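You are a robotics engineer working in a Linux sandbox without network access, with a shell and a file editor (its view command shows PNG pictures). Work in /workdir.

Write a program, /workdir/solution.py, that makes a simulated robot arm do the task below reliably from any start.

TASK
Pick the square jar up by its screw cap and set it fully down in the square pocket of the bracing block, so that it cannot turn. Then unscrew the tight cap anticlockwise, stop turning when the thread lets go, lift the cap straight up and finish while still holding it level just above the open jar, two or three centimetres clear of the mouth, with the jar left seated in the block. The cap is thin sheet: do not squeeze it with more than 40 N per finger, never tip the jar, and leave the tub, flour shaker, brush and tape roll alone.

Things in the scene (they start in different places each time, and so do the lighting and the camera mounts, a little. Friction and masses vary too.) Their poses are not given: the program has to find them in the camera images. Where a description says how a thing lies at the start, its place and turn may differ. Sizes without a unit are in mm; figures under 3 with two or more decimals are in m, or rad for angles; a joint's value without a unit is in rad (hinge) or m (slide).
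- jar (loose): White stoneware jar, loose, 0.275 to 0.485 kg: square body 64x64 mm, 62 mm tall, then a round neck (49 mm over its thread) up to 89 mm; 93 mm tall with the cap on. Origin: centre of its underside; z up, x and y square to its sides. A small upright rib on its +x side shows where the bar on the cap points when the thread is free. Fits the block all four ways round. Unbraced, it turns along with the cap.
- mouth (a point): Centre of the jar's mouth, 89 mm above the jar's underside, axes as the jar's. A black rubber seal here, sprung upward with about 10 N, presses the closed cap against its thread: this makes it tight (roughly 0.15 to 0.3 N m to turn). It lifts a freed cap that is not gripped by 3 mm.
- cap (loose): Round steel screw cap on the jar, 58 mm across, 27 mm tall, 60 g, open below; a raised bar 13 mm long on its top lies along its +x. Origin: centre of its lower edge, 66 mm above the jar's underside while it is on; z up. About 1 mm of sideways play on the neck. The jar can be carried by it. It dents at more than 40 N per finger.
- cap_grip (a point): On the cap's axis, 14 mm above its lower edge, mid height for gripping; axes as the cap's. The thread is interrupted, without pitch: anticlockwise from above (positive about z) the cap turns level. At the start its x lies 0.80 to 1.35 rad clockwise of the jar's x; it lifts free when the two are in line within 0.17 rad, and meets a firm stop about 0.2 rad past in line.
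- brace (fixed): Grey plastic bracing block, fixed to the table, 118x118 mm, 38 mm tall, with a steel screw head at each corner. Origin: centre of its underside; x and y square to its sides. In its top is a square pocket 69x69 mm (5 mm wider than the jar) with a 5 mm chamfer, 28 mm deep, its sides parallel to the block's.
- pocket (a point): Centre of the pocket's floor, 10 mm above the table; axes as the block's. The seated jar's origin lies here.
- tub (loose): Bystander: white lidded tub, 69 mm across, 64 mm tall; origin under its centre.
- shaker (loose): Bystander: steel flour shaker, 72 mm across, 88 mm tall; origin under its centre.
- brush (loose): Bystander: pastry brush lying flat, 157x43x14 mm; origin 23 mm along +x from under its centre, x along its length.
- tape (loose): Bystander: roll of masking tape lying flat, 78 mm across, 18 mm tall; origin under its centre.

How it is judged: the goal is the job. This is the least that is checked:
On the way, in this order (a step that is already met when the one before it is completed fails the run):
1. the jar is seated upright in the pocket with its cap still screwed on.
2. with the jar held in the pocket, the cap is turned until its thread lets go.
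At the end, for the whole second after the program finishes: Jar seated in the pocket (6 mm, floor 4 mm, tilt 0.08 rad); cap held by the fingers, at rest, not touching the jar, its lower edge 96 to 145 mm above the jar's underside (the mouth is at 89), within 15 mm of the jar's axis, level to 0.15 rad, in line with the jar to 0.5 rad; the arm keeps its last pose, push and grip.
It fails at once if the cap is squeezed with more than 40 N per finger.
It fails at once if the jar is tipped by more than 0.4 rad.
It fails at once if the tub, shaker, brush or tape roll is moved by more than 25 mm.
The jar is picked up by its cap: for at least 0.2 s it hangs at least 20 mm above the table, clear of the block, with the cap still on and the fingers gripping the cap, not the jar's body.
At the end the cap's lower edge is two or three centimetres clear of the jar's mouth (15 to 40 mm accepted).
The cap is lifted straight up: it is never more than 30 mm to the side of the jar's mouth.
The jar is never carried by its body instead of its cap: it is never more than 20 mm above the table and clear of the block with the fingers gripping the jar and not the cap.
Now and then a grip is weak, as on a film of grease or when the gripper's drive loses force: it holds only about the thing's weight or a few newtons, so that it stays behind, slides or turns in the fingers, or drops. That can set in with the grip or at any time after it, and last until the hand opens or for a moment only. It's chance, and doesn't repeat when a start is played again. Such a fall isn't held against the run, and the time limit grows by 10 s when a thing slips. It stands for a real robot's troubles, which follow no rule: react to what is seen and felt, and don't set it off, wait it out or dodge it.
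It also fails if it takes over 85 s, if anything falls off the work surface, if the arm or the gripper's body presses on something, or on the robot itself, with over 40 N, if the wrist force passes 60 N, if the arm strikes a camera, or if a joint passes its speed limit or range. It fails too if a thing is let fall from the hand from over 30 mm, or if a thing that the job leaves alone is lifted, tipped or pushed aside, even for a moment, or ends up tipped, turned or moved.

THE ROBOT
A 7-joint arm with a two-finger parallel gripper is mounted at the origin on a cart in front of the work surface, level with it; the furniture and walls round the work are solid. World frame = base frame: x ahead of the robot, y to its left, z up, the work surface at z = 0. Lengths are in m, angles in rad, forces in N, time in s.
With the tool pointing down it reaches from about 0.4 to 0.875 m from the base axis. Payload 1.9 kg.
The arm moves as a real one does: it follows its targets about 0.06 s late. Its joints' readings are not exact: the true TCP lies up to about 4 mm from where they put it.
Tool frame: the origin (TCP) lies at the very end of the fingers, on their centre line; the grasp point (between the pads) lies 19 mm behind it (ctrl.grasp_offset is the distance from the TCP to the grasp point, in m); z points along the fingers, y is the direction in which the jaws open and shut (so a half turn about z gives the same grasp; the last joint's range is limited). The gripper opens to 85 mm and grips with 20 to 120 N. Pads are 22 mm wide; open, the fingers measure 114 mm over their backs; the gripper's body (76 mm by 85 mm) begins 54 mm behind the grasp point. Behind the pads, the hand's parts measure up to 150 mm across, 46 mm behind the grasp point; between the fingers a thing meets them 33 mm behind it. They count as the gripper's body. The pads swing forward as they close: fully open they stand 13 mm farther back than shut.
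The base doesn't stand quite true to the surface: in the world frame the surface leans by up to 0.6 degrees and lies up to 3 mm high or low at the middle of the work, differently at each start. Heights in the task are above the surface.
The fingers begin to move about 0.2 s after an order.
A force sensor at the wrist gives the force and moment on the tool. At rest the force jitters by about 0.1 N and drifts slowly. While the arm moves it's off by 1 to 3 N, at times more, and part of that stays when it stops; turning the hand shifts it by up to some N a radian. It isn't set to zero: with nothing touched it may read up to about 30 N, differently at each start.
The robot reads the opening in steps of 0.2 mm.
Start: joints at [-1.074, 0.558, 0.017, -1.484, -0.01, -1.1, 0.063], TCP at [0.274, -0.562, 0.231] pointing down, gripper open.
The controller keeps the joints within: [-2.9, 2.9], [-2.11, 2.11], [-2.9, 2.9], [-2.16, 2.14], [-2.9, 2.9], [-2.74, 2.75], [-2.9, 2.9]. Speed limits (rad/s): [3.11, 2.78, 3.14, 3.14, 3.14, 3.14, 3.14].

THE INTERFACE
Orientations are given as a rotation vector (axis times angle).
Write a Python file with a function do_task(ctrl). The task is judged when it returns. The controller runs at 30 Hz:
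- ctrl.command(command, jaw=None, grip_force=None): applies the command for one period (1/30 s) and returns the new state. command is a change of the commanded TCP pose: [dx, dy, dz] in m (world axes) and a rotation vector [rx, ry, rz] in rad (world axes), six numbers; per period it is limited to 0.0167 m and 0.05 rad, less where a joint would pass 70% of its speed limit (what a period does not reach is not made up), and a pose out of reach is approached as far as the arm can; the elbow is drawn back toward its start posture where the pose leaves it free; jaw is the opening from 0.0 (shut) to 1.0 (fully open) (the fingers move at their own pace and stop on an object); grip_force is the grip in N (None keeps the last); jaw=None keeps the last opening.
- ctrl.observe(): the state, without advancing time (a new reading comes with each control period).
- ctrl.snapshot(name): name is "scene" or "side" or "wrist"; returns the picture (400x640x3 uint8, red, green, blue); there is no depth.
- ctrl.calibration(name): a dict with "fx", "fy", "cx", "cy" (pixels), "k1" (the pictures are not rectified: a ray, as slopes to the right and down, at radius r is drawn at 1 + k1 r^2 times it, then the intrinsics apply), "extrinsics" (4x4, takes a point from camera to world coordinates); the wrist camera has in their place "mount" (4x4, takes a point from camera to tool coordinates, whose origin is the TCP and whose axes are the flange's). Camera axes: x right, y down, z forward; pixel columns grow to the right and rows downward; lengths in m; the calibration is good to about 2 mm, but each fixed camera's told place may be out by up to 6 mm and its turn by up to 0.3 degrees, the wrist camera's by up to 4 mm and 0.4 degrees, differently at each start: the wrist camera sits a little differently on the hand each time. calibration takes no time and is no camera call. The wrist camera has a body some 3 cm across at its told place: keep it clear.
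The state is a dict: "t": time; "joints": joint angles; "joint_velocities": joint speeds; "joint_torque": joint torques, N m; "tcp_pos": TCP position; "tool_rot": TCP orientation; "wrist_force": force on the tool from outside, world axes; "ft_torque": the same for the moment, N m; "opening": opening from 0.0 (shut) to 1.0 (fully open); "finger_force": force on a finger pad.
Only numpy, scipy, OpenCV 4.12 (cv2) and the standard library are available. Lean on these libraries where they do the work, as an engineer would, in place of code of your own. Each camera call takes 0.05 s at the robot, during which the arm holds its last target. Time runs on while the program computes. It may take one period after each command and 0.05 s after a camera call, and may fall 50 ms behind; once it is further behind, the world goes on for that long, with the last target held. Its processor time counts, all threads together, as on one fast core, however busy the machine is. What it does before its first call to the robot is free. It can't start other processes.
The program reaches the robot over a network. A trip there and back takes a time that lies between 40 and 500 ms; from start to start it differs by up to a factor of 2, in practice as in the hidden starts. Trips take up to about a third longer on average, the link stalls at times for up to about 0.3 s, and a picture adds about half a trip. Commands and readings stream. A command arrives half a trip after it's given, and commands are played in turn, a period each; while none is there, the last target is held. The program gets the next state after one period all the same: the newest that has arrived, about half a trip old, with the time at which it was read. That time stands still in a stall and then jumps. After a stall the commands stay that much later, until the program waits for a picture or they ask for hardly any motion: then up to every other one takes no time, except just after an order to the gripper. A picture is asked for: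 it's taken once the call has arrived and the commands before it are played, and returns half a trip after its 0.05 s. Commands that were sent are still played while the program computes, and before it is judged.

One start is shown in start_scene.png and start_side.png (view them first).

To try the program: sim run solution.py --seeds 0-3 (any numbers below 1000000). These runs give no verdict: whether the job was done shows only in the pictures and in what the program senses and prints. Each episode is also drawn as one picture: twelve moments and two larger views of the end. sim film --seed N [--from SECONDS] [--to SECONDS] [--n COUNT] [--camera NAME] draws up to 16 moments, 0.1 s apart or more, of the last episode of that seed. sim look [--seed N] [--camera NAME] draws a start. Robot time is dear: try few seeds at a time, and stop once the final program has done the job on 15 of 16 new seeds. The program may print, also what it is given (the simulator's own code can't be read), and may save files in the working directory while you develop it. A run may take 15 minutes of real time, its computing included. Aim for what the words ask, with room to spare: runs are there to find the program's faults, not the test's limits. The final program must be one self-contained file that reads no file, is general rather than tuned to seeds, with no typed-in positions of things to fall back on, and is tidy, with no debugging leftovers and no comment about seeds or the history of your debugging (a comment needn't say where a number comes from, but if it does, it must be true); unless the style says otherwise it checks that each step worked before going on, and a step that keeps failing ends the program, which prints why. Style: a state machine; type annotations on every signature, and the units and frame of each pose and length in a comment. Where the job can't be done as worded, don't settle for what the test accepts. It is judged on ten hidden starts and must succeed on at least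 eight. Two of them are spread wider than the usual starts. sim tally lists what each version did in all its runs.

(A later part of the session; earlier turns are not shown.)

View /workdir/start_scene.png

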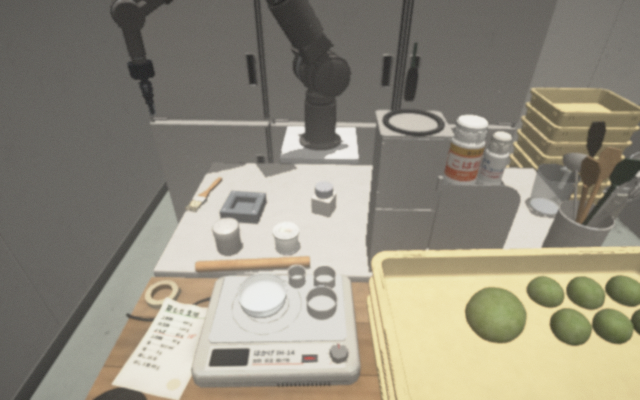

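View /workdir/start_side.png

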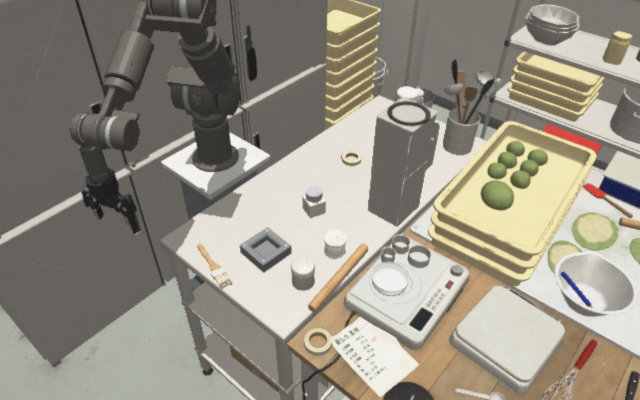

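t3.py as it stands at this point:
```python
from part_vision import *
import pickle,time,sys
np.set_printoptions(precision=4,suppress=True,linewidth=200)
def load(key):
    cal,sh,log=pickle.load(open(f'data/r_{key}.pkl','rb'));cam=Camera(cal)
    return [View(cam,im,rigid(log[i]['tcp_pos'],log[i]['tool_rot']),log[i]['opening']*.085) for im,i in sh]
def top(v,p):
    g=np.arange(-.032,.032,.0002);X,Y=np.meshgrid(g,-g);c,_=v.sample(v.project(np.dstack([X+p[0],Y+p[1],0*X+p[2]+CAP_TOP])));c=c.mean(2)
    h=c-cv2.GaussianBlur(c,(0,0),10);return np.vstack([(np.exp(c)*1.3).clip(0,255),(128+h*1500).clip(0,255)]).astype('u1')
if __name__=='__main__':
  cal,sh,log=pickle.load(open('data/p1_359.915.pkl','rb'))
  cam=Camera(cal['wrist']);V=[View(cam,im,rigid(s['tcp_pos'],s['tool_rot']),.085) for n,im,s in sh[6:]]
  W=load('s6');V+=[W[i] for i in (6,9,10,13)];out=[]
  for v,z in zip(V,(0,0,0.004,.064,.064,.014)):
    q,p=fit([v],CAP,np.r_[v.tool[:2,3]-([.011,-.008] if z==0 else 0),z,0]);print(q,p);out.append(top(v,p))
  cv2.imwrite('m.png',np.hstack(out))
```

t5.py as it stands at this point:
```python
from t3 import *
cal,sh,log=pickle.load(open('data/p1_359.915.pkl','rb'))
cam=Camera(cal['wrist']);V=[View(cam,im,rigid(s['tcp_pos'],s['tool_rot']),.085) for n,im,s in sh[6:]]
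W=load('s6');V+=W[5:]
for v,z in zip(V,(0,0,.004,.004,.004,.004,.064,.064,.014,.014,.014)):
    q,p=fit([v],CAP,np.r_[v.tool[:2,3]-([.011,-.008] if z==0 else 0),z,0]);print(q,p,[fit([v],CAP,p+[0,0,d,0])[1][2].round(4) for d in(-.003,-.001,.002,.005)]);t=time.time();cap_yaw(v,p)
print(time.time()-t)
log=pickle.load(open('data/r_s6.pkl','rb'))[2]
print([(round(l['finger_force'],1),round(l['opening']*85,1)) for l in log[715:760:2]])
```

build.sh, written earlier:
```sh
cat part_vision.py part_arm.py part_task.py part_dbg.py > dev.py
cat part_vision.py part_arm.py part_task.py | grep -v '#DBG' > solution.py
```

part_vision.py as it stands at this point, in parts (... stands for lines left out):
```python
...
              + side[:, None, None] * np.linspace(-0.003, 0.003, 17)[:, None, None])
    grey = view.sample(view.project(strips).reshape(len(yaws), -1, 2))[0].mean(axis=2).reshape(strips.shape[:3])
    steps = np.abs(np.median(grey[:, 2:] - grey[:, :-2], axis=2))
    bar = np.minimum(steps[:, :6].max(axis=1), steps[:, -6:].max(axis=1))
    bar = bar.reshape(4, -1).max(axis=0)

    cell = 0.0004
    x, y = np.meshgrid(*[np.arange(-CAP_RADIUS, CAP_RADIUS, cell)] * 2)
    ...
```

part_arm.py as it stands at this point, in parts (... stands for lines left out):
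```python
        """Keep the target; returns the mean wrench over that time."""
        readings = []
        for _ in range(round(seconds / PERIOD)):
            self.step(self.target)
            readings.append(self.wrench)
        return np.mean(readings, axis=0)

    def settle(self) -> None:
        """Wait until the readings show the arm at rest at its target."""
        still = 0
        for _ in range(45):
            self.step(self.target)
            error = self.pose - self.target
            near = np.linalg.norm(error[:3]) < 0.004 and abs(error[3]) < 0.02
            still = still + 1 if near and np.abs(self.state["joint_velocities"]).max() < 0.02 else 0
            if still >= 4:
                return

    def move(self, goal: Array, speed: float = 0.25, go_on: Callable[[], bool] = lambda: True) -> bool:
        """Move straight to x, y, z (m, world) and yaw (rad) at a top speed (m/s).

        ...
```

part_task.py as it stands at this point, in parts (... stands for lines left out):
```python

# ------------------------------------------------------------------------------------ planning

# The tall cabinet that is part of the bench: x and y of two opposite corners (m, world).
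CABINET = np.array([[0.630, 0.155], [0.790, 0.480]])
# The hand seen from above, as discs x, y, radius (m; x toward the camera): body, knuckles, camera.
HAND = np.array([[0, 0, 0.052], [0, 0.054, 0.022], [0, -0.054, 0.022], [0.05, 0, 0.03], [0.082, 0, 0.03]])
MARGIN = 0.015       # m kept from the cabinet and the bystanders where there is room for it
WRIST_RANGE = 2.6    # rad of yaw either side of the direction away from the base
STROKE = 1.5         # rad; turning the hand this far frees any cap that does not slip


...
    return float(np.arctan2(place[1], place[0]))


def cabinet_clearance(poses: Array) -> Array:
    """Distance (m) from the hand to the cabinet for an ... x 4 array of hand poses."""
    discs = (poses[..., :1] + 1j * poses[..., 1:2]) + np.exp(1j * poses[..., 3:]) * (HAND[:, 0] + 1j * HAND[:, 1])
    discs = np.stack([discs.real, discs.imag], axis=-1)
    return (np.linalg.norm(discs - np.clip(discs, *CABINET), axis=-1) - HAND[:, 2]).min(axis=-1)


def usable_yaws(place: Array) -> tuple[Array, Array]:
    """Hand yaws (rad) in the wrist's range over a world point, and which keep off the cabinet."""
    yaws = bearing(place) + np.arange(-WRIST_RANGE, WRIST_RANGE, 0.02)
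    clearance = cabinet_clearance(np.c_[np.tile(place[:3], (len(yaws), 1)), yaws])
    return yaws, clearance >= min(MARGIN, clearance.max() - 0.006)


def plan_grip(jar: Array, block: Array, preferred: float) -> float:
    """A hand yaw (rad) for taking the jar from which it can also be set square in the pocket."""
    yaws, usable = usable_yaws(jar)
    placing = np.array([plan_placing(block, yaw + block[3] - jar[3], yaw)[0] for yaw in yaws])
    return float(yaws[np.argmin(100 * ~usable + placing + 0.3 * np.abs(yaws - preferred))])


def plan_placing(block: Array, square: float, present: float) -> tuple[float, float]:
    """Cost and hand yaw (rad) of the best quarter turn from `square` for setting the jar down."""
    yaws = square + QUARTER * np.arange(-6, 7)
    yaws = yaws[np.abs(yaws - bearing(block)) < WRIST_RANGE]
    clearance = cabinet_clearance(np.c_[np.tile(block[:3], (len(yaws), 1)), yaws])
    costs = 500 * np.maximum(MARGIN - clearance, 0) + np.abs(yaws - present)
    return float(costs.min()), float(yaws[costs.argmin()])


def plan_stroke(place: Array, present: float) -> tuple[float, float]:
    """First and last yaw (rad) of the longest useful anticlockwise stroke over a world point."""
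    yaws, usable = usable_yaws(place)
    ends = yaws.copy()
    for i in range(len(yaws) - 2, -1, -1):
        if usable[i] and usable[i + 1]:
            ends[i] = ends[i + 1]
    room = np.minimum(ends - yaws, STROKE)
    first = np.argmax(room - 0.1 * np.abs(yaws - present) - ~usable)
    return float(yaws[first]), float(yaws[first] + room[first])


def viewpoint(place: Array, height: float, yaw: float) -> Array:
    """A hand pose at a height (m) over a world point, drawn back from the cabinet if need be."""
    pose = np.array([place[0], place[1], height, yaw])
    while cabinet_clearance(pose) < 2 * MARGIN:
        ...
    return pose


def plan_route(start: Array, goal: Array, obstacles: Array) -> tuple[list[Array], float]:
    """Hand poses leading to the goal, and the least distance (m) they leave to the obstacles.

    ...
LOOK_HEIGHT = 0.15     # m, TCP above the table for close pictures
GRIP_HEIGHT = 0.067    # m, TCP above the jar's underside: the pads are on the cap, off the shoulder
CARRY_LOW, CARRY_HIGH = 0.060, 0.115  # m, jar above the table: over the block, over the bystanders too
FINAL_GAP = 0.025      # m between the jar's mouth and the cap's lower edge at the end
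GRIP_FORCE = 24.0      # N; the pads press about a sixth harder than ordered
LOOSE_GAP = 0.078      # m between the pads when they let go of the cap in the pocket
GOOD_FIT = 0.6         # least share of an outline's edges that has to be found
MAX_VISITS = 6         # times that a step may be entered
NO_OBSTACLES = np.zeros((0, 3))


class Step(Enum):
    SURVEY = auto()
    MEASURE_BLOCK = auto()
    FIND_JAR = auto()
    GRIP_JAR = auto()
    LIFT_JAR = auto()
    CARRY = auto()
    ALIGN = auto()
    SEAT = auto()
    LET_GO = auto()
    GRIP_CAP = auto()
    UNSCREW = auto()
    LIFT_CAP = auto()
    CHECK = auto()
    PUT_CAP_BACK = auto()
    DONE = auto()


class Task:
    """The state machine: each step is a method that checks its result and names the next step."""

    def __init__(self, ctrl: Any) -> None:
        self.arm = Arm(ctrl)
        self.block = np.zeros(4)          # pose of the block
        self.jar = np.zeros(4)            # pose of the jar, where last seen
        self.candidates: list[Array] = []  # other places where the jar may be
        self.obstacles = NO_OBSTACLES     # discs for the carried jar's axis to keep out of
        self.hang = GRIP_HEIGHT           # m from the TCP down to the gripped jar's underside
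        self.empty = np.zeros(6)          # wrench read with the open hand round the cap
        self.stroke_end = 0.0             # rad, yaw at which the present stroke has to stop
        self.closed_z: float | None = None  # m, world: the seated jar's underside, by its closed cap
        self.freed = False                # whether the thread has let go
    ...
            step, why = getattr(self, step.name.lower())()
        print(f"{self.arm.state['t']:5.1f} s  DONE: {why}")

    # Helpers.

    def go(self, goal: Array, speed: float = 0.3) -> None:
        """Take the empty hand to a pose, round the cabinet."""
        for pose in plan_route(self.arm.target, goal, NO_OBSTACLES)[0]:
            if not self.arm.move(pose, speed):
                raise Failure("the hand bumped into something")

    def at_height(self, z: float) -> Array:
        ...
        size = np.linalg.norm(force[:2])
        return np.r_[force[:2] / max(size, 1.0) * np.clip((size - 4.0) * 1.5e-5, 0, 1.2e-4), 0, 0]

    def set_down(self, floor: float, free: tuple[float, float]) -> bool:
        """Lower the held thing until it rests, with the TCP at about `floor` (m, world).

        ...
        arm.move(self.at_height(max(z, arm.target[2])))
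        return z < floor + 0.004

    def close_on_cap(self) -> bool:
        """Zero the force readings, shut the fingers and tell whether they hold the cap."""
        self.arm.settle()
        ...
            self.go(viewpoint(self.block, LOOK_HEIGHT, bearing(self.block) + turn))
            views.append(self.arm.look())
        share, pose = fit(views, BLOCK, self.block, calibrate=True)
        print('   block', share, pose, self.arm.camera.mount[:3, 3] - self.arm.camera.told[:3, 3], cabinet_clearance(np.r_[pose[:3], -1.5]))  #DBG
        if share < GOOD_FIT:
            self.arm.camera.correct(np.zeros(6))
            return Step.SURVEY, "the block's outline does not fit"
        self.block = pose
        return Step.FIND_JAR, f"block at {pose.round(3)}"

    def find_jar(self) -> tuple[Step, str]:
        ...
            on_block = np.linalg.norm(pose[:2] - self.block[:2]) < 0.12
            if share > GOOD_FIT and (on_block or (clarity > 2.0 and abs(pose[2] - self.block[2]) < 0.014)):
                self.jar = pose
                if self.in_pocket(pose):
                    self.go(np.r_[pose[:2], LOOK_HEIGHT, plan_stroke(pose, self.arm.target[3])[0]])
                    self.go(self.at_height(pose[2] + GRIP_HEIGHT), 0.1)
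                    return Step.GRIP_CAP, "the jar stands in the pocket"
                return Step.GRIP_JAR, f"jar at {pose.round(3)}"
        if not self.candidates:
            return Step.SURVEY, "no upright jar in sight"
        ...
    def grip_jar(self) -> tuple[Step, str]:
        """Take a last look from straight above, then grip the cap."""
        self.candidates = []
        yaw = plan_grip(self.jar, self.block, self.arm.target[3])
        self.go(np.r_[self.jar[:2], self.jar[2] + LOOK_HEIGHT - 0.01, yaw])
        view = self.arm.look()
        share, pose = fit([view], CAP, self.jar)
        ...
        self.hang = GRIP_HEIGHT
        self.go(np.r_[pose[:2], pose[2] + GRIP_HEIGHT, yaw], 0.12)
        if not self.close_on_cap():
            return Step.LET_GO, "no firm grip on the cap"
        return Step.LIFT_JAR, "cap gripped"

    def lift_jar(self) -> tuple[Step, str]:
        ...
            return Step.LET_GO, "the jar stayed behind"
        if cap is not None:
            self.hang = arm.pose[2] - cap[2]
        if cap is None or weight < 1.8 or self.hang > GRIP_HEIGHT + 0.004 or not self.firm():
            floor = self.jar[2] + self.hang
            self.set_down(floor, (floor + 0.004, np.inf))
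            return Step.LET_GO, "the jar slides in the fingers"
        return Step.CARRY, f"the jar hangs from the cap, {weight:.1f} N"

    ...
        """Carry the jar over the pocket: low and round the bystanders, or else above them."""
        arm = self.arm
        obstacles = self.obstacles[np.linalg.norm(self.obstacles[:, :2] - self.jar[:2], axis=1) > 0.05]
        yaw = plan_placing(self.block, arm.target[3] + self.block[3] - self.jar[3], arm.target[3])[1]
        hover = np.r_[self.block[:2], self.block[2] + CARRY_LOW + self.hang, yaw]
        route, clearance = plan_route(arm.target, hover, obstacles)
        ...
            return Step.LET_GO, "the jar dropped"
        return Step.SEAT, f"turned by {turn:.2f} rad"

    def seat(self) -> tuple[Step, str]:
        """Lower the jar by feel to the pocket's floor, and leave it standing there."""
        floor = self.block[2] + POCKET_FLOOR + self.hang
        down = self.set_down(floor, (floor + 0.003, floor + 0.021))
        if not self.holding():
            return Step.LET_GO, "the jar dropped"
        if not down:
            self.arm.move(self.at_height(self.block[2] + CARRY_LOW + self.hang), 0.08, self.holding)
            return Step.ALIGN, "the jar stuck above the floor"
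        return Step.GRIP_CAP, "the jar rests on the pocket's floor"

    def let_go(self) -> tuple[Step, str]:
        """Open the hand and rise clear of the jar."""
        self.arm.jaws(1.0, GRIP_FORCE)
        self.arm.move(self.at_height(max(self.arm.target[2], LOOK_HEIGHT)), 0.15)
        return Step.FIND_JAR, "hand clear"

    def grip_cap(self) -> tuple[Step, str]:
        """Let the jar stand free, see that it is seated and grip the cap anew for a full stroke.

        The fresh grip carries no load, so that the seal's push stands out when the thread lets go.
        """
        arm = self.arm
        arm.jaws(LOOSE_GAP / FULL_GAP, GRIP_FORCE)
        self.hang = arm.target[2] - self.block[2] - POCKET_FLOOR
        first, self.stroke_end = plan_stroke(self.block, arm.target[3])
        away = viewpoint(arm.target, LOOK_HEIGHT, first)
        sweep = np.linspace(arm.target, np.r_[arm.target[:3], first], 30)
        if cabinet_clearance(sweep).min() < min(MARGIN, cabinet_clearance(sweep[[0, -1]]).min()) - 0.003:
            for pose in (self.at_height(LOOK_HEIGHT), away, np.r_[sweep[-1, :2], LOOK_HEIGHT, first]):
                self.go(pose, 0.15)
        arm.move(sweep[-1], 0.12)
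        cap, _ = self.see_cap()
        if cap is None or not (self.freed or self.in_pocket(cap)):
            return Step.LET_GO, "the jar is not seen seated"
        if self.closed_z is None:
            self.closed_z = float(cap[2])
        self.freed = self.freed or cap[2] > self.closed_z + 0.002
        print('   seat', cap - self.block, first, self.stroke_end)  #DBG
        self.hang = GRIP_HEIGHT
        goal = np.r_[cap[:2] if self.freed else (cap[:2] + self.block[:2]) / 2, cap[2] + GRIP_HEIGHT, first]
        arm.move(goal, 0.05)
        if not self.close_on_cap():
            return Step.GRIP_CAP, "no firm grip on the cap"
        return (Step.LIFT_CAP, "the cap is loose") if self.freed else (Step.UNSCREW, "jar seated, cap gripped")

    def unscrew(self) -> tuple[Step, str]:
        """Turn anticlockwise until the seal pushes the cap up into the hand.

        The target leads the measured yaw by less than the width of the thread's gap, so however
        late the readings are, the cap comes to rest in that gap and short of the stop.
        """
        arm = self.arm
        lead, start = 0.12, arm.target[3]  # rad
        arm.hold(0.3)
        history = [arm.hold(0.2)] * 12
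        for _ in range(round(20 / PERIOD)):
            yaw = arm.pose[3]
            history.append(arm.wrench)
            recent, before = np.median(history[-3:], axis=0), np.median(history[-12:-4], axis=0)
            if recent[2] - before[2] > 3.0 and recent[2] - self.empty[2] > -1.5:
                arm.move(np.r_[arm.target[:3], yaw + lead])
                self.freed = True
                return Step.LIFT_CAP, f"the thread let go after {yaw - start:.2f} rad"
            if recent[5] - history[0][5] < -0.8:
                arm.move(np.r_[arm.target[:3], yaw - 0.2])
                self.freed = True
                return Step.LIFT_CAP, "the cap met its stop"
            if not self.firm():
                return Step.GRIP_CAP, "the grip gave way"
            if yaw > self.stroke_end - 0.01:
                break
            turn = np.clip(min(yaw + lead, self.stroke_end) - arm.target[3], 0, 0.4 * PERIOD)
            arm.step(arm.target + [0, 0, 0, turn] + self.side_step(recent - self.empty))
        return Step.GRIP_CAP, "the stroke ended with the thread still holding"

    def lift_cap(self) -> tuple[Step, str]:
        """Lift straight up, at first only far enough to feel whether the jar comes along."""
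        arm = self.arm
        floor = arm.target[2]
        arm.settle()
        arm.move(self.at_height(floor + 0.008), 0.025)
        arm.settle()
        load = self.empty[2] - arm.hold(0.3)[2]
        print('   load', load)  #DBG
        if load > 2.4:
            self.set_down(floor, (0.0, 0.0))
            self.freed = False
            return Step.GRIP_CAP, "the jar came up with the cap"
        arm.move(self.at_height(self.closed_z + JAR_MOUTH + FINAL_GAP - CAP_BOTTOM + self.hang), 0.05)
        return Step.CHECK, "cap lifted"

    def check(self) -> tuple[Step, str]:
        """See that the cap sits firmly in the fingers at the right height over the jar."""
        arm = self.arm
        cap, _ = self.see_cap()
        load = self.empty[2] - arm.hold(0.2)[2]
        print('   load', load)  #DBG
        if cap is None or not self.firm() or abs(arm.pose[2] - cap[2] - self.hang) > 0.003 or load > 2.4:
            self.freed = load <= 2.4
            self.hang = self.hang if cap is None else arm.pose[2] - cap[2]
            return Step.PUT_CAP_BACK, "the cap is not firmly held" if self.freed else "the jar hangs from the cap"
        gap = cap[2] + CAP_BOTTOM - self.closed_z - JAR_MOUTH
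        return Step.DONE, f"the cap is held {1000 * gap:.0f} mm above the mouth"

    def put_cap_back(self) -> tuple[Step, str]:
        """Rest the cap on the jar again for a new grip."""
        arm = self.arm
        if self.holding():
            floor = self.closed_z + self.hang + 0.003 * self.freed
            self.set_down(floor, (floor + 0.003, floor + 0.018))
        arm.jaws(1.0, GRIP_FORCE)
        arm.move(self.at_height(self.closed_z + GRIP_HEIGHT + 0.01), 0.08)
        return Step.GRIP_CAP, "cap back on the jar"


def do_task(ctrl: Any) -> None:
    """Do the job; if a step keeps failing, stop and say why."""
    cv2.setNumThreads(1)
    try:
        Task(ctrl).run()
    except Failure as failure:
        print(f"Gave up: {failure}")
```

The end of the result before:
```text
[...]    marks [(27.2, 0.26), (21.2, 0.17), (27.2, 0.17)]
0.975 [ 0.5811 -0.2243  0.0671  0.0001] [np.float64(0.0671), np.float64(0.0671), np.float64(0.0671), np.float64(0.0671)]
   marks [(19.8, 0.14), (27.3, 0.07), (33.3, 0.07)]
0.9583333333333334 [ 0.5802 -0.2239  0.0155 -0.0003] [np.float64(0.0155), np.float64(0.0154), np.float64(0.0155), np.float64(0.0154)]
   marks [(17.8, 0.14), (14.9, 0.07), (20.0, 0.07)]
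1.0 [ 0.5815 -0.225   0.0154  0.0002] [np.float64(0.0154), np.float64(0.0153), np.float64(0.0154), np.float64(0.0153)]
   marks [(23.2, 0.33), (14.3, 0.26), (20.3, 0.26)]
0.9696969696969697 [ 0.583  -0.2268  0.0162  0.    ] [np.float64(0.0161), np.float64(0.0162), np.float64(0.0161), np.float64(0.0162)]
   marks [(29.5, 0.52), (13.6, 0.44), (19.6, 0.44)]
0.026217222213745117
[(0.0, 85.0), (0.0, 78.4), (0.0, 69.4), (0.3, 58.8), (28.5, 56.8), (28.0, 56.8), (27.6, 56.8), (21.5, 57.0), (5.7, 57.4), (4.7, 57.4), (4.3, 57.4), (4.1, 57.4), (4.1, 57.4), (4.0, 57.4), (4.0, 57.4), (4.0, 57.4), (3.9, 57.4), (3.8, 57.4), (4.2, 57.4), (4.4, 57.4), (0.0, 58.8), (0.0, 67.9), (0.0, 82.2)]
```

```bash
cd /workdir; cat > t6.py <<'E'
from t3 import *
cal,sh,log=pickle.load(open('data/r_s6.pkl','rb'))
for k in (3,6,8,9):
    i=sh[k][1];print(k)
    for l in log[i-12:i+5]:print(round(l['t'],3),l['tcp_pos'],l['tcp_pos']-l['cum'][:3]-log[0]['tcp_pos'],np.abs(l['joint_velocities']).max().round(3))
E
python3 t6.py
```

```text
3
14.225 [ 0.5788 -0.2265  0.1512] [ 0.0008 -0.0005  0.0012] 0.059
14.225 [ 0.5788 -0.2265  0.1512] [ 0.0008 -0.0005  0.0012] 0.059
14.225 [ 0.5788 -0.2265  0.1512] [ 0.0008 -0.0005  0.0012] 0.059
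14.25 [ 0.5787 -0.2264  0.1512] [ 0.0007 -0.0004  0.0012] 0.057
14.283 [ 0.5786 -0.2264  0.1511] [ 0.0006 -0.0004  0.0011] 0.056
14.317 [ 0.5786 -0.2264  0.1511] [ 0.0006 -0.0004  0.0011] 0.055
14.408 [ 0.5784 -0.2264  0.1511] [ 0.0004 -0.0004  0.0011] 0.055
14.458 [ 0.5783 -0.2264  0.151 ] [ 0.0003 -0.0004  0.001 ] 0.051
14.492 [ 0.5783 -0.2264  0.151 ] [ 0.0003 -0.0004  0.001 ] 0.052
14.525 [ 0.5783 -0.2264  0.151 ] [ 0.0003 -0.0004  0.001 ] 0.053
14.558 [ 0.5782 -0.2264  0.151 ] [ 0.0002 -0.0004  0.001 ] 0.049
14.592 [ 0.5782 -0.2264  0.151 ] [ 0.0002 -0.0004  0.001 ] 0.051
15.25 [ 0.578  -0.2262  0.1509] [ 0.     -0.0002  0.0009] 0.02
15.275 [ 0.5782 -0.2263  0.1509] [ 0.0002 -0.0003  0.0009] 0.019
15.308 [ 0.5783 -0.2263  0.1509] [ 0.0003 -0.0003  0.0009] 0.001
15.342 [ 0.5783 -0.2263  0.1509] [ 0.0003 -0.0003  0.0009] 0.002
15.367 [ 0.5783 -0.2263  0.1509] [ 0.0003 -0.0003  0.0009] 0.003
6
25.075 [0.5243 0.2347 0.1437] [-0.0021 -0.0015 -0.0004] 0.026
25.108 [0.5242 0.2346 0.1438] [-0.0022 -0.0015 -0.0004] 0.024
25.208 [0.5247 0.2349 0.1443] [-0.0017 -0.0013  0.0001] 0.032
25.242 [0.5252 0.2351 0.1446] [-0.0012 -0.001   0.0005] 0.032
25.275 [0.5256 0.2354 0.1449] [-0.0008 -0.0008  0.0008] 0.024
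25.308 [0.5259 0.2355 0.1452] [-0.0005 -0.0006  0.001 ] 0.025
25.35 [0.5262 0.2357 0.1454] [-0.0002 -0.0005  0.0012] 0.025
25.383 [0.5263 0.2357 0.1456] [-0.0001 -0.0004  0.0014] 0.023
25.417 [0.5265 0.2358 0.1457] [ 0.0001 -0.0003  0.0015] 0.024
25.45 [0.5266 0.2359 0.1459] [ 0.0002 -0.0003  0.0017] 0.023
25.483 [0.5267 0.2359 0.146 ] [ 0.0003 -0.0002  0.0018] 0.024
25.508 [0.5268 0.2359 0.1461] [ 0.0004 -0.0002  0.0019] 0.021
25.975 [0.527  0.236  0.1455] [ 0.0006 -0.0001  0.0013] 0.005
26.008 [0.527  0.236  0.1454] [ 0.0006 -0.0001  0.0015] 0.004
26.008 [0.527  0.236  0.1454] [ 0.0006 -0.0001  0.0023] 0.004
26.008 [0.527  0.236  0.1454] [ 0.0006 -0.0001  0.0035] 0.004
26.142 [0.5267 0.2359 0.1452] [ 0.0003 -0.0003  0.0051] 0.019
8
33.075 [0.5273 0.2346 0.1593] [ 0.0023 -0.0012  0.0156] 0.29
33.1 [0.5272 0.2345 0.1559] [ 0.0022 -0.0013  0.0122] 0.272
33.133 [0.527  0.2344 0.1517] [ 0.0019 -0.0014  0.008 ] 0.232
33.167 [0.5267 0.2342 0.1482] [ 0.0017 -0.0016  0.0045] 0.181
33.208 [0.5263 0.2339 0.145 ] [ 0.0013 -0.0019  0.0013] 0.113
33.242 [0.5261 0.2338 0.1435] [ 0.0011 -0.002  -0.0002] 0.053
33.275 [0.5259 0.2338 0.1429] [ 0.0008 -0.002  -0.0008] 0.053
33.308 [0.5257 0.2342 0.1429] [ 0.0007 -0.0016 -0.0008] 0.035
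33.342 [0.5256 0.2344 0.1429] [ 0.0006 -0.0015 -0.0009] 0.019
33.375 [0.5255 0.2345 0.1429] [ 0.0005 -0.0013 -0.0008] 0.016
33.408 [0.5255 0.2346 0.1428] [ 0.0004 -0.0012 -0.0009] 0.014
33.442 [0.5254 0.2347 0.1428] [ 0.0004 -0.0011 -0.0009] 0.01
33.875 [0.525  0.2367 0.1444] [-0.      0.0009  0.0007] 0.012
33.908 [0.5251 0.2364 0.1445] [0.0001 0.0006 0.0011] 0.017
33.942 [0.5252 0.2361 0.1446] [0.0002 0.0003 0.002 ] 0.016
33.975 [0.5253 0.2359 0.1447] [0.0002 0.0001 0.0034] 0.01
34.008 [0.5253 0.2358 0.1447] [ 0.0002 -0.      0.0051] 0.005
9
37.567 [0.5257 0.2366 0.1295] [-0.0003  0.0006 -0.0042] 0.132
37.6 [0.5257 0.2367 0.1314] [-0.0003  0.0006 -0.0023] 0.109
37.633 [0.5257 0.2367 0.133 ] [-0.0003  0.0007 -0.0007] 0.085
37.683 [0.5257 0.2368 0.1347] [-0.0003  0.0007  0.0009] 0.049
37.717 [0.5258 0.2368 0.1352] [-0.0003  0.0008  0.0015] 0.023
37.742 [0.5258 0.2368 0.1354] [-0.0003  0.0008  0.0016] 0.004
37.775 [0.5258 0.2367 0.1353] [-0.0002  0.0006  0.0016] 0.044
37.808 [0.526  0.2364 0.1354] [-0.      0.0004  0.0017] 0.035
37.842 [0.5261 0.2363 0.1354] [0.0001 0.0002 0.0017] 0.011
37.842 [0.5261 0.2363 0.1354] [0.0001 0.0002 0.0017] 0.011
37.875 [0.5261 0.2363 0.1355] [0.0001 0.0002 0.0017] 0.008
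37.908 [0.5262 0.2362 0.1355] [0.0001 0.0001 0.0017] 0.011
38.4 [0.5264 0.2358 0.1355] [ 0.0004 -0.0002  0.0018] 0.001
38.433 [0.5264 0.2358 0.1355] [ 0.0004 -0.0002  0.0018] 0.002
38.467 [0.5264 0.2358 0.1355] [ 0.0004 -0.0002  0.0018] 0.003
38.5 [0.5264 0.2358 0.1355] [ 0.0004 -0.0002  0.0018] 0.002
38.5 [0.5264 0.2358 0.1355] [ 0.0004 -0.0002  0.0018] 0.002
```

```bash
cd /workdir; cat > ed.py <<'E'
import re
def sub(f,a,b):
    s=open(f).read();assert s.count(a)==1,(f,a,s.count(a));open(f,'w').write(s.replace(a,b))
def between(f,a,b,new):
    s=open(f).read();i=s.index(a);j=s.index(b,i);open(f,'w').write(s[:i]+new+s[j:])
E
cat > e1.py <<'E'
from ed import *
V,A,T='part_vision.py','part_arm.py','part_task.py'
sub(V,"""    bar = np.minimum(steps[:, :6].max(axis=1), steps[:, -6:].max(axis=1))
    bar = bar.reshape(4, -1).max(axis=0)
""","""    bar = np.minimum(steps[:, :7], steps[:, :-8:-1]).sum(axis=1)  # edges alike on both sides
    bar = bar.reshape(4, -1).max(axis=0)
""")
between(A,"    def settle(","    def move(",'''    def settle(self) -> None:
        """Wait until the readings show the hand at rest near its target."""
        poses = {}
        for _ in range(40):
            self.step(self.target)
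            poses[self.state["t"]] = self.pose
            recent = np.array(list(poses.values())[-4:])
            if (len(recent) == 4 and np.all(np.ptp(recent, axis=0) < [0.0005, 0.0005, 0.0005, 0.003])
                    and np.all(np.abs(self.pose - self.target) < [0.004, 0.004, 0.004, 0.02])):
                return

''')
sub(A,"""        self.step(self.target)
        return View(""","""        self.state = self.ctrl.observe()
        return View(""")
between(T,"# The tall cabinet","# The hand seen",'''# The bench's two fixed cabinets, each as x and y of two opposite corners (m, world).
CABINETS = np.array([[[0.630, 0.152], [0.790, 0.310]], [[0.515, 0.326], [0.790, 0.600]]])
''')
sub(T,"STROKE = 1.5 ","STROKE = 1.55")
between(T,"def cabinet_clearance","def plan_route",'''def cabinet_clearance(poses: Array) -> Array:
    """Distance (m) from the hand to the cabinets for an ... x 4 array of hand poses."""
    discs = (poses[..., :1] + 1j * poses[..., 1:2]) + np.exp(1j * poses[..., 3:]) * (HAND[:, 0] + 1j * HAND[:, 1])
    discs = np.stack([discs.real, discs.imag], axis=-1)
    return np.min([(np.linalg.norm(discs - np.clip(discs, *corners), axis=-1) - HAND[:, 2]).min(axis=-1)
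                   for corners in CABINETS], axis=0)


class Elbowroom:
    """Which yaws (rad) the hand can take over a world point, and how far it can turn from each."""

    def __init__(self, place: Array) -> None:
        self.yaws = bearing(place) + np.arange(-WRIST_RANGE, WRIST_RANGE, 0.02)
        clearance = cabinet_clearance(np.c_[np.tile(place[:3], (len(self.yaws), 1)), self.yaws])
        self.crowding = np.maximum(min(MARGIN, clearance.max() - 0.008) - clearance, 0)  # m
        self.room = np.zeros(len(self.yaws))  # rad, anticlockwise
        for i in range(len(self.yaws) - 2, -1, -1):
            if self.crowding[i + 1] == 0:
                self.room[i] = min(self.room[i + 1] + 0.02, STROKE)

    def room_at(self, yaw: float) -> float:
        """How far (rad) the hand can turn anticlockwise from a yaw."""
        return float(np.interp(yaw + 0.04, self.yaws, self.room))

    def cost(self, yaws: Array, turn: float) -> Array:
        """How ill each yaw suits a grip that is to be followed by a turn (rad)."""
        costs = 1000 * self.crowding + 3 * np.maximum(turn - self.room, 0)
        return np.interp(yaws, self.yaws, costs, left=np.inf, right=np.inf)

    def best(self, yaws: Array, turn: float, present: float) -> tuple[float, float]:
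        """Cost and value of the best of some yaws, given the hand's present yaw."""
        costs = self.cost(yaws, turn) + 0.5 * np.abs(yaws - present)
        return float(costs.min()), float(yaws[costs.argmin()])


def viewpoint(place: Array, height: float, yaw: float) -> Array:
    """A hand pose at a height (m) over a world point, drawn back from the cabinets if need be."""
    pose = np.array([place[0], place[1], height, yaw])
    while cabinet_clearance(pose) < 2 * MARGIN:
        pose[:2] -= [0.004, 0.002]
    return pose


''')
between(T,"FINAL_GAP =","class Task:",'''FINAL_GAP = 0.025      # m between the jar's mouth and the cap's lower edge at the end
GRIP_FORCE = 24.0      # N; the pads press about a sixth harder than ordered
POCKET_PLAY = 0.08     # rad that the jar turns in the pocket before the walls hold it
MOST_TURN = 1.35 + POCKET_PLAY  # rad from the tightest cap to in line with the jar
IN_LINE = 0.08         # rad; the thread is free within twice this
GOOD_FIT = 0.6         # least share of an outline's edges that has to be found
MAX_VISITS = 8         # times that a step may be entered
QUARTER_TURNS = QUARTER * np.arange(-6, 7)
NO_OBSTACLES = np.zeros((0, 3))


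class Step(Enum):
    SURVEY = auto()
    MEASURE_BLOCK = auto()
    FIND_JAR = auto()
    GRIP_JAR = auto()
    LIFT_JAR = auto()
    CARRY = auto()
    ALIGN = auto()
    SEAT = auto()
    READ_CAP = auto()
    UNSCREW = auto()
    LIFT_CAP = auto()
    CHECK = auto()
    DONE = auto()
    # Recovery steps.
    LET_GO = auto()
    REGRIP = auto()
    PUT_CAP_BACK = auto()


''')
between(T,"        self.stroke_end = 0.0","    def run(",'''        self.at_block = Elbowroom(self.block)
        self.to_turn = MOST_TURN          # rad that the cap has yet to turn, at most
        self.expected: float | None = None  # rad that would be left to turn if the last stroke did not slip
        self.by_feel = False              # whether to turn to the stop instead of by sight
        self.freed = False                # whether the cap has been off the jar

''')
sub(T,"""    # Helpers.
""",'''    # Helpers.

    @property
    def floor(self) -> float:
        """Height of the pocket's floor (m, world)."""
        return float(self.block[2] + POCKET_FLOOR)
''')
between(T,"    def set_down(","    def close_on_cap",'''    def set_down(self, rest: float, clear: float) -> bool:
        """Lower the held thing by feel until it rests, with the TCP at about `rest` (m, world).

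        The readings come late and contact is stiff, so the target leads the measured height by
        little, except in the last `clear` metres, where only the floor is left to meet. The lead
        grows while friction in the joints holds the arm back. Returns False if it stops higher up.
        """
        arm = self.arm
        arm.settle()
        hanging = arm.hold(0.2)
        last_z, last_time = arm.pose[2], arm.state["t"]
        for _ in range(round(12 / PERIOD)):
            force, z = arm.wrench - hanging, arm.pose[2]
            if force[2] > (2.5 if z < rest + 0.004 else 12.0) or z < rest - 0.004 or not self.holding():
                break
            if z < last_z - 0.0004:
                last_z, last_time = z, arm.state["t"]
            lowest = z - 0.003 - min(0.002 * (arm.state["t"] - last_time), 0.003)
            if z < rest + clear:
                lowest = min(lowest, max(z - 0.015, rest + 0.002))
            drop = np.clip(arm.target[2] - lowest, 0, 0.001 if arm.target[2] > rest + 0.002 else 0.00015)
            arm.step(arm.target - [0, 0, drop, 0] + self.side_step(force))
        print('   down', z - rest, arm.target[2] - rest, force)  #DBG
        arm.move(self.at_height(max(z - 0.0007, arm.target[2])))
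        return z < rest + 0.004

''')
sub(T,"        self.block = pose\n","        self.block, self.at_block = pose, Elbowroom(pose)\n")
sub(T,"cabinet_clearance(np.r_[pose[:3], -1.5])","Elbowroom(pose).room.max()")
between(T,"                if self.in_pocket(pose):","                return Step.GRIP_JAR, f",'''                if self.in_pocket(pose):
                    self.go(np.r_[pose[:2], LOOK_HEIGHT, self.turning_yaw()])
                    self.go(self.at_height(pose[2] + GRIP_HEIGHT), 0.1)
                    return Step.REGRIP, "the jar stands in the pocket"
''')
sub(T,"    def close_on_cap",'''    def placing_yaw(self, grip_yaw: float) -> tuple[float, float]:
        """Cost and value of the best hand yaw (rad) that brings a jar so gripped square to the pocket."""
        return self.at_block.best(grip_yaw + self.block[3] - self.jar[3] + QUARTER_TURNS, STROKE, grip_yaw)

    def turning_yaw(self) -> float:
        """The best hand yaw (rad) from which to go on unscrewing."""
        turn = STROKE if self.by_feel else self.to_turn + 0.1
        return self.at_block.best(self.at_block.yaws, turn, self.arm.target[3])[1]

    def close_on_cap''')
sub(T,"        yaw = plan_grip(self.jar, self.block, self.arm.target[3])\n","""        at_jar = Elbowroom(self.jar)
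        yaw = min(at_jar.yaws[::2], key=lambda y: at_jar.cost(y, 0.0) + self.placing_yaw(y)[0]
                  + 0.3 * abs(y - self.arm.target[3]))
""")
sub(T,"""            return Step.LET_GO, "no firm grip on the cap"
""","""            missed = not self.holding()
            self.arm.jaws(1.0, GRIP_FORCE)
            return (Step.LET_GO, "the fingers missed the cap") if missed else (Step.GRIP_JAR, "the grip is weak")
""")
sub(T,"GRIP_HEIGHT + 0.004 or","GRIP_HEIGHT + 0.007 or")
sub(T,"""            floor = self.jar[2] + self.hang
            self.set_down(floor, (floor + 0.004, np.inf))
""","""            self.set_down(self.jar[2] + self.hang, CARRY_HIGH)
""")
sub(T,"plan_placing(self.block, arm.target[3] + self.block[3] - self.jar[3], arm.target[3])[1]","self.placing_yaw(arm.target[3])[1]")
between(T,"    def seat(","def do_task",'''    def seat(self) -> tuple[Step, str]:
        """Lower the jar by feel to the pocket's floor."""
        down = self.set_down(self.floor + self.hang, 0.022)
        if not self.holding():
            return Step.LET_GO, "the jar dropped"
        if not down:
            self.arm.move(self.at_height(self.block[2] + CARRY_LOW + self.hang), 0.08, self.holding)
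            return Step.ALIGN, "the jar stuck above the floor"
        return Step.READ_CAP, "the jar rests on the pocket's floor"

    def read_cap(self) -> tuple[Step, str]:
        """See that the jar is seated, and how far the cap has yet to turn."""
        arm = self.arm
        cap, view = self.see_cap()
        if cap is None or not self.in_pocket(cap):
            return Step.REGRIP, "the jar is not seen seated"
        self.hang = arm.pose[2] - cap[2]
        clarity, yaw = cap_yaw(view, cap)
        expected, self.expected = self.expected, None
        self.by_feel = self.by_feel or clarity < 7.0
        if not self.by_feel:
            # Of the readings a quarter turn apart, take the one between in line and the last reading.
            middle = self.to_turn / 2
            self.to_turn = middle + wrap(self.block[3] + POCKET_PLAY - yaw - middle, QUARTER)
            if expected is not None and self.to_turn > expected + 0.2:
                return Step.REGRIP, f"the cap turned in the fingers, {self.to_turn:.2f} rad to go"
        if not self.firm() or abs(self.hang - GRIP_HEIGHT) > 0.007:
            return Step.REGRIP, "the grip is not sound"
        if not self.by_feel and abs(self.to_turn) < IN_LINE:
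            return Step.LIFT_CAP, f"the cap is in line with the jar to {self.to_turn:.2f} rad"
        needed = min(STROKE if self.by_feel else self.to_turn, self.at_block.room.max() - 0.2)
        if self.at_block.room_at(arm.target[3]) < needed - IN_LINE / 2:
            return Step.REGRIP, "no room to turn from here"
        return Step.UNSCREW, "turning by feel" if self.by_feel else f"{self.to_turn:.2f} rad to go"

    def unscrew(self) -> tuple[Step, str]:
        """Turn the cap into line with the jar, where the thread lets go, giving way to side loads.

        Should the cap meet its stop instead, it is turned back to the middle of the thread's gap.
        """
        arm = self.arm
        start, idle = arm.target[3], arm.hold(0.15)
        turn = min(STROKE if self.by_feel else self.to_turn, self.at_block.room_at(start))
        lead = 0.1 if self.by_feel else 0.25  # rad that the target may run ahead of the readings
        for _ in range(round(15 / PERIOD)):
            if arm.wrench[5] - idle[5] < -0.8:
                arm.move(arm.target - [0, 0, 0, 0.3])
                self.to_turn = 0.0
                return Step.LIFT_CAP, "the cap met its stop and was turned back into line"
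            if not self.firm():
                return Step.REGRIP, "the grip gave way"
            if abs(arm.pose[3] - start - turn) < 0.02:
                break
            force = arm.wrench - self.empty
            advance = np.clip(min(start + turn, arm.pose[3] + lead) - arm.target[3], -0.5 * PERIOD, 0.5 * PERIOD)
            arm.step(arm.target + [0, 0, 3e-5 * (force[2] > 15.0), advance] + self.side_step(force))
        if self.by_feel:
            return Step.REGRIP, "the stroke ended short of the stop"
        self.expected = self.to_turn - turn
        return Step.READ_CAP, f"turned by {turn:.2f} rad"

    def lift_cap(self) -> tuple[Step, str]:
        """Lift straight up, at first only far enough to feel whether the jar comes along."""
        arm = self.arm
        arm.settle()
        down = arm.target
        arm.move(down + [0, 0, 0.009, 0], 0.025)
        arm.settle()
        load = self.empty[2] - arm.hold(0.3)[2]
        print('   load', load, arm.wrench - self.empty)  #DBG
        if load > 2.3 and not self.freed:
            arm.move(down + [0, 0, 0.001, 0], 0.015)
            self.by_feel = True
            return Step.REGRIP, "the jar came up with the cap"
        self.freed = True
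        arm.move(self.at_height(self.floor + JAR_MOUTH + FINAL_GAP - CAP_BOTTOM + self.hang), 0.05)
        return Step.CHECK, "cap lifted"

    def check(self) -> tuple[Step, str]:
        """See and feel that the cap alone sits firmly in the fingers, at the right height."""
        arm = self.arm
        cap, _ = self.see_cap()
        load = self.empty[2] - arm.hold(0.2)[2]
        print('   load', load)  #DBG
        if cap is None or not self.holding():
            return Step.PUT_CAP_BACK, "the cap is not in the fingers"
        slid, self.hang = arm.pose[2] - cap[2] - self.hang, arm.pose[2] - cap[2]
        if load > 2.8:
            self.freed, self.by_feel = False, True
            return Step.PUT_CAP_BACK, "the jar hangs from the cap"
        if abs(slid) > 0.003 or not self.firm():
            return Step.PUT_CAP_BACK, "the cap is not firmly held"
        gap = cap[2] + CAP_BOTTOM - self.floor - JAR_MOUTH
        if abs(gap - FINAL_GAP) > 0.004:
            arm.move(arm.target + [0, 0, FINAL_GAP - gap, 0], 0.05)
            return Step.CHECK, "height corrected"
        return Step.DONE, f"the cap is held {1000 * gap:.0f} mm above the mouth"

    def let_go(self) -> tuple[Step, str]:
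        """Open the hand and rise clear of the jar."""
        self.arm.jaws(1.0, GRIP_FORCE)
        self.arm.move(self.at_height(max(self.arm.target[2], LOOK_HEIGHT)), 0.15)
        return Step.FIND_JAR, "hand clear"

    def regrip(self) -> tuple[Step, str]:
        """Open the hand over the seated jar, turn it back if need be, and grip the cap anew."""
        arm = self.arm
        arm.jaws(1.0, GRIP_FORCE)
        self.hang = arm.target[2] - self.floor - 0.003 * self.freed
        sweep = np.linspace(arm.target, np.r_[arm.target[:3], self.turning_yaw()], 30)
        if cabinet_clearance(sweep).min() < min(MARGIN, cabinet_clearance(sweep[[0, -1]]).min()) - 0.003:
            self.go(self.at_height(LOOK_HEIGHT), 0.15)
            self.go(np.r_[sweep[-1, :2], LOOK_HEIGHT, sweep[-1, 3]])
        arm.move(sweep[-1], 0.12)
        cap, _ = self.see_cap()
        if self.freed and cap is None:
            return Step.REGRIP, "the loose cap is not on the jar"
        if cap is None or not (self.freed or self.in_pocket(cap)):
            return Step.LET_GO, "the jar is not seen seated"
        print('   seat', cap - self.block)  #DBG
        self.hang = GRIP_HEIGHT
        arm.move(np.r_[cap[:2], cap[2] + GRIP_HEIGHT, arm.target[3]], 0.05)
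        if not self.close_on_cap():
            return Step.REGRIP, "no firm grip on the cap"
        return Step.LIFT_CAP if self.freed else Step.READ_CAP, "cap gripped"

    def put_cap_back(self) -> tuple[Step, str]:
        """Rest the cap on the jar again for a new grip."""
        if self.holding():
            self.set_down(self.floor + self.hang + 0.003 * self.freed, 0.018)
        self.arm.jaws(1.0, GRIP_FORCE)
        self.arm.move(self.at_height(self.floor + GRIP_HEIGHT + 0.01), 0.08)
        return Step.REGRIP, "cap back on the jar"


''')
E
python3 e1.py; sh build.sh; python3 t5.py | grep marks; for s in 14 11 15; do sim run dev.py --seeds $s; done
```

```text
   marks [(12.2, 0.31), (18.9, 1.36), (21.3, 1.36)]
   marks [(16.0, 1.45), (10.3, 1.34), (16.3, 1.34)]
   marks [(7.3, 0.33), (12.5, 0.24), (16.7, 0.24)]
   marks [(9.8, 0.31), (15.5, 0.24), (21.0, 0.24)]
   marks [(1.2, 0.28), (12.7, 0.19), (12.8, 0.19)]
   marks [(10.5, 0.28), (15.9, 0.19), (21.9, 0.19)]
   marks [(19.8, 0.26), (21.2, 0.17), (27.2, 0.17)]
   marks [(14.4, 0.14), (27.3, 0.07), (33.3, 0.07)]
   marks [(12.4, 0.14), (14.9, 0.07), (20.9, 0.07)]
   marks [(15.8, 0.33), (14.3, 0.26), (20.3, 0.26)]
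   marks [(16.8, 0.52), (13.6, 0.44), (19.6, 0.44)]
seed 14: ran (60.68 s, 0.71 s of it while the program computed)
  peaks (forces smoothed over 0.04 s; joint_speed as a share of its limit): {'wrist_N': 21.17, 'joint_speed': 0.39}
  printed:
    key 00293
      0.0 s  SURVEY: start
       cand 0.6692826747894287 (np.float64(1.273381947622729), array([ 0.464, -0.13 ,  0.   ,  0.   ]))
       cand 0.42887958884239197 (np.float64(0.6600661006862932), array([ 0.672, -0.206,  0.   ,  0.   ]))
       cand 0.3586685359477997 (np.float64(0.44771414526981795), array([0.448, 0.282, 0.   , 0.   ]))
       cand 0.35540273785591125 (np.float64(0.41165406584290354), array([ 0.644, -0.06 ,  0.   ,  0.   ]))
       block 0.6733614206314087 [0.568  0.174  0.     0.4581] [[0.644, -0.056], [0.43, 0.296], [0.678, -0.218], [0.458, -0.13], [0.674, -0.216], [0.646, -0.052], [0.468, -0.134], [0.438, 0.29]]
      7.8 s  MEASURE_BLOCK: block in sight
       block 0.926829268292683 [0.5697 0.1716 0.0016 0.4308] [ 0.0016 -0.0009  0.    ] 0.5200000000000001
     14.0 s  FIND_JAR: block at [0.57  0.172 0.002 0.431]
       jar 0.9722222222222222 7.41115913966961 [ 0.4687 -0.1268 -0.0001 -0.0175]
     17.0 s  GRIP_JAR: jar at [ 0.469 -0.127 -0.    -0.017]
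       jar 0.9305555555555556 [ 0.4682 -0.13    0.0012  0.0001] (2.7837516638770174, -0.03490658503990396)
     26.2 s  LIFT_JAR: cap gripped
       cap 1.0 [-0.0003  0.0004 -0.0682 -1.9356]
       weight 3.3238846680169263
     28.4 s  CARRY: the jar hangs from the cap, 3.3 N
       route [array([ 0.3789, -0.0992,  0.1288,  2.384 ]), array([0.5697, 0.1716, 0.1294, 2.384 ])] 0.09585137298785229
     31.6 s  ALIGN: over the pocket
       cap 0.9743589743589743 [-0.0004  0.0002 -0.0683 -2.3841]
       yaw 8.954746375517294 0.00550210137873175
     33.5 s  SEAT: turned by -0.01 rad
       down -0.0006894937287631603 -0.0029689743269094016 [ 0.0596  0.3094  3.1814  0.0867  0.0996 -0.0041]
     39.3 s  READ_CAP: the jar rests on the pocket's floor
       cap 0.9743589743589743 [-0.0005  0.0002 -0.0681 -2.3789]
       marks [(5.9, 0.99), (23.7, 0.99), (29.6, 0.99)]
     39.9 s  UNSCREW: 1.09 rad to go
     41.2 s  READ_CAP: turned by 0.45 rad
       cap 1.0 [-0.0004 -0.0001 -0.0684 -2.8362]
       marks [(9.9, 1.47), (16.1, 1.47), (22.1, 1.47)]
     42.0 s  REGRIP: no room to turn from here
       cap 1.0 [-0.003  -0.0037 -0.0698 -2.3715]
       seat [-0.0023 -0.0041  0.0088 -0.4302]
     46.6 s  READ_CAP: cap gripped
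       cap 1.0 [ 0.0001 -0.0003 -0.0676 -2.3725]
       marks [(6.3, 1.45), (11.7, 1.43), (17.7, 1.43)]
     47.2 s  UNSCREW: 0.65 rad to go
     48.6 s  READ_CAP: turned by 0.46 rad
       cap 0.9743589743589743 [ 0.0001 -0.0001 -0.0674 -2.837 ]
       marks [(16.0, 0.31), (24.0, 0.33), (30.0, 0.33)]
     49.3 s  REGRIP: no room to turn from here
       cap 0.9861111111111112 [ 0.0009 -0.0007 -0.0644 -2.5934]
       seat [-0.0007 -0.0036  0.0116 -0.4307]
     53.1 s  READ_CAP: cap gripped
       cap 0.9743589743589743 [ 0.0003 -0.0003 -0.0677 -2.5925]
       marks [(10.7, 0.37), (11.3, 0.37), (17.3, 0.37)]
     53.8 s  UNSCREW: 0.14 rad to go
     54.5 s  READ_CAP: turned by 0.14 rad
       cap 1.0 [ 0.0002 -0.0003 -0.0675 -2.7383]
       marks [(14.5, 0.51), (17.7, 0.51), (23.7, 0.51)]
     55.3 s  LIFT_CAP: the cap is in line with the jar to 0.00 rad
       load 0.4774634539787006 [-0.0347 -0.237  -0.4487  0.006  -0.0042  0.0084]
     58.1 s  CHECK: cap lifted
       cap 1.0 [ 0.0004 -0.0004 -0.0678 -2.7367]
       load 0.578819806021222
     59.1 s  DONE: the cap is held 26 mm above the mouth
    max finger 30.811984054271306
seed 14 drawn, picture: /workdir/pics/film_6_14.png
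1 run
seed 11: stopped at 85.00 s: out of time (85.0 s, 0.94 s of it while the program computed)
  peaks (forces smoothed over 0.04 s; joint_speed as a share of its limit): {'wrist_N': 14.74, 'joint_speed': 0.33}
  printed:
    key 00241
      0.0 s  SURVEY: start
       cand 0.7275139093399048 (np.float64(1.7820378586601875), array([0.438, 0.066, 0.   , 0.   ]))
       cand 0.5355262160301208 (np.float64(0.6079409712217907), array([ 0.626, -0.27 ,  0.   ,  0.   ]))
       cand 0.35201358795166016 (np.float64(0.6891411297761757), array([0.388, 0.158, 0.   , 0.   ]))
       cand 0.3388267159461975 (np.float64(0.40959866459141214), array([ 0.654, -0.028,  0.   ,  0.   ]))
       block 0.7235845327377319 [ 0.338  -0.254   0.      0.9817] [[0.656, -0.018], [0.622, -0.276], [0.43, 0.066], [0.432, 0.248], [0.62, -0.276], [0.654, -0.018], [0.438, 0.068], [0.436, 0.238]]
      8.7 s  MEASURE_BLOCK: block in sight
       block 0.9348958333333334 [ 0.3465 -0.2483 -0.0032  1.0036] [ 0.0028 -0.0017 -0.    ] 1.55
     15.9 s  FIND_JAR: block at [ 0.347 -0.248 -0.003  1.004]
       jar 0.7083333333333334 4.187030851756642 [ 0.4407  0.07   -0.0073  0.1745]
     18.8 s  GRIP_JAR: jar at [ 0.441  0.07  -0.007  0.175]
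       jar 0.6944444444444444 [ 0.4412  0.0709 -0.0059 -0.0002] (4.33577002824354, 0.17453292519943098)
     22.9 s  LIFT_JAR: cap gripped
       cap 1.0 [ 0.001   0.0002 -0.0661  1.3624]
       weight 3.4470125955555346
     24.9 s  CARRY: the jar hangs from the cap, 3.4 N
       route [array([ 0.3465, -0.2483,  0.123 , -2.1042])] 0.08596785938243573
     27.4 s  ALIGN: over the pocket
       cap 1.0 [ 0.0012 -0.0002 -0.0669  2.1053]
       yaw 7.789016746756558 0.008643961179393367
     28.6 s  SEAT: turned by -0.01 rad
       down -0.0015124870390157835 -0.003962522077012975 [-0.7168 -0.3243  4.2921 -0.029   0.1015  0.001 ]
     33.9 s  READ_CAP: the jar rests on the pocket's floor
       cap 1.0 [ 0.001  -0.0004 -0.0665  2.1129]
       marks [(29.8, 1.48), (16.2, 0.02), (22.2, 0.02)]
     34.4 s  UNSCREW: 1.07 rad to go
     37.3 s  READ_CAP: turned by 1.07 rad
       cap 0.6153846153846154 [ 0.0011  0.0005 -0.0662  1.0554]
       marks [(14.0, 1.08), (9.1, 1.06), (15.1, 1.06)]
     37.9 s  LIFT_CAP: the cap is in line with the jar to 0.02 rad
       load 0.3149591704067163 [-0.0529  0.2127 -0.3904  0.0703  0.1007  0.0266]
     40.5 s  CHECK: cap lifted
       cap 0.5641025641025641 [ 0.001   0.0008 -0.0666  1.0467]
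       load 0.5202610980739308
     41.6 s  PUT_CAP_BACK: the cap is not in the fingers
       down -0.0010988580531224312 -0.0035499999999999005 [-0.4931  0.5569  5.0733  0.063   0.0229  0.0068]
     50.8 s  REGRIP: cap back on the jar
       cap 0.7222222222222222 [ 0.0008  0.0007 -0.0766  1.0423]
       seat [-0.0005  0.0007  0.0114 -1.0038]
     54.1 s  LIFT_CAP: cap gripped
       load 0.47315446457778876 [-0.0983  0.1163 -0.3441 -0.0005  0.0022  0.0037]
     56.6 s  CHECK: cap lifted
       cap 0.48717948717948717 [ 0.0008  0.0003 -0.0669  1.0416]
       load 0.4545538108302489
     57.6 s  PUT_CAP_BACK: the cap is not in the fingers
       down -0.0005545577094165921 -0.00261825936674763 [-1.7331 -0.3517  5.0595 -0.1164  0.2618 -0.0161]
     66.3 s  REGRIP: cap back on the jar
       cap 0.4861111111111111 [ 0.0024 -0.0061 -0.0836  1.0417]
     67.5 s  REGRIP: the loose cap is not on the jar
       cap 0.6944444444444444 [ 0.0007  0.0008 -0.0763  1.0416]
       seat [ 0.0002  0.0012  0.0116 -1.0038]
     70.7 s  LIFT_CAP: cap gripped
       load 0.6712214689298444 [ 0.1465 -0.0536 -0.6296 -0.0051  0.0205 -0.0056]
     73.3 s  CHECK: cap lifted
       cap 0.48717948717948717 [ 0.0007  0.0007 -0.0685  1.0418]
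       load 0.7748560348777893
     74.2 s  PUT_CAP_BACK: the cap is not in the fingers
       down -0.00023117945727231526 -0.0027459627034029654 [-0.1706  0.1924  2.8796  0.0112  0.0361  0.0046]
     83.2 s  REGRIP: cap back on the jar
       cap 0.7083333333333334 [ 0.0007  0.0004 -0.0763  1.0419]
       seat [ 0.0009  0.0012  0.0117 -1.0035]
    max finger 29.61363247130066
seed 11 drawn, picture: /workdir/pics/film_7_11.png
1 run
seed 15: ran (48.39 s, 0.68 s of it while the program computed)
  peaks (forces smoothed over 0.04 s; joint_speed as a share of its limit): {'wrist_N': 14.54, 'joint_speed': 0.35}
  printed:
    key 00351
      0.0 s  SURVEY: start
       cand 0.5319156050682068 (np.float64(1.112049083534666), array([0.422, 0.046, 0.   , 0.   ]))
       cand 0.48510438203811646 (np.float64(0.7424141848558486), array([ 0.642, -0.272,  0.   ,  0.   ]))
       cand 0.41129398345947266 (np.float64(0.5938399142279873), array([0.456, 0.274, 0.   , 0.   ]))
       cand 0.27406609058380127 (np.float64(0.5520915490646215), array([ 0.46 , -0.214,  0.   ,  0.   ]))
       block 0.8579963445663452 [ 0.434  -0.22    0.      1.0472] [[0.644, -0.286], [0.668, -0.016], [0.444, 0.304], [0.416, 0.04], [0.644, -0.282], [0.446, 0.304], [0.666, -0.02], [0.422, 0.048]]
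      9.6 s  MEASURE_BLOCK: block in sight
       block 0.9817708333333334 [ 0.4394 -0.2235 -0.0011  1.0235] [ 0.0002  0.0034 -0.    ] 1.55
     17.5 s  FIND_JAR: block at [ 0.439 -0.224 -0.001  1.023]
       jar 0.9027777777777778 20.810824259316494 [ 0.4261  0.0412 -0.0025  0.7156]
     20.9 s  GRIP_JAR: jar at [ 0.426  0.041 -0.002  0.716]
       jar 0.75 [ 0.4266  0.0405 -0.     -0.0006] (22.615753808903598, 0.715584993317667)
     25.5 s  LIFT_JAR: cap gripped
       cap 1.0 [ 0.     -0.0003 -0.0672  1.3839]
       weight 4.977690670902592
     27.7 s  CARRY: the jar hangs from the cap, 5.0 N
       route [array([ 0.4394, -0.2235,  0.1261, -1.0758])] 0.13157716345028247
     29.8 s  ALIGN: over the pocket
       cap 1.0 [ 0.0002 -0.0002 -0.0672  1.0719]
       yaw 12.224768971789562 0.006289917477980245
     31.1 s  SEAT: turned by -0.01 rad
       down 0.0002463608807865142 -0.002482211231677689 [-1.19   -0.2406  6.7642  0.0374  0.0868  0.0032]
     37.5 s  READ_CAP: the jar rests on the pocket's floor
       cap 0.85 [ 0.0002 -0.0002 -0.0671  1.0821]
       marks [(20.5, 0.05), (23.3, 1.54), (29.3, 1.54)]
     38.1 s  UNSCREW: 1.14 rad to go
     41.0 s  READ_CAP: turned by 1.14 rad
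       cap 0.85 [-0.0003  0.0001 -0.0679 -0.0543]
       marks [(23.0, 1.19), (14.9, 1.1), (20.9, 1.1)]
     42.2 s  LIFT_CAP: the cap is in line with the jar to 0.00 rad
       load 1.0265495644239206 [-1.1186 -0.3445 -0.8013  0.1103  0.0993  0.0915]
     45.4 s  CHECK: cap lifted
       cap 0.85 [ 0.      0.0002 -0.0676 -0.0562]
       load 0.818284106204473
     46.7 s  DONE: the cap is held 27 mm above the mouth
    max finger 28.457673881202936
seed 15 drawn, picture: /workdir/pics/film_8_15.png
1 run
```

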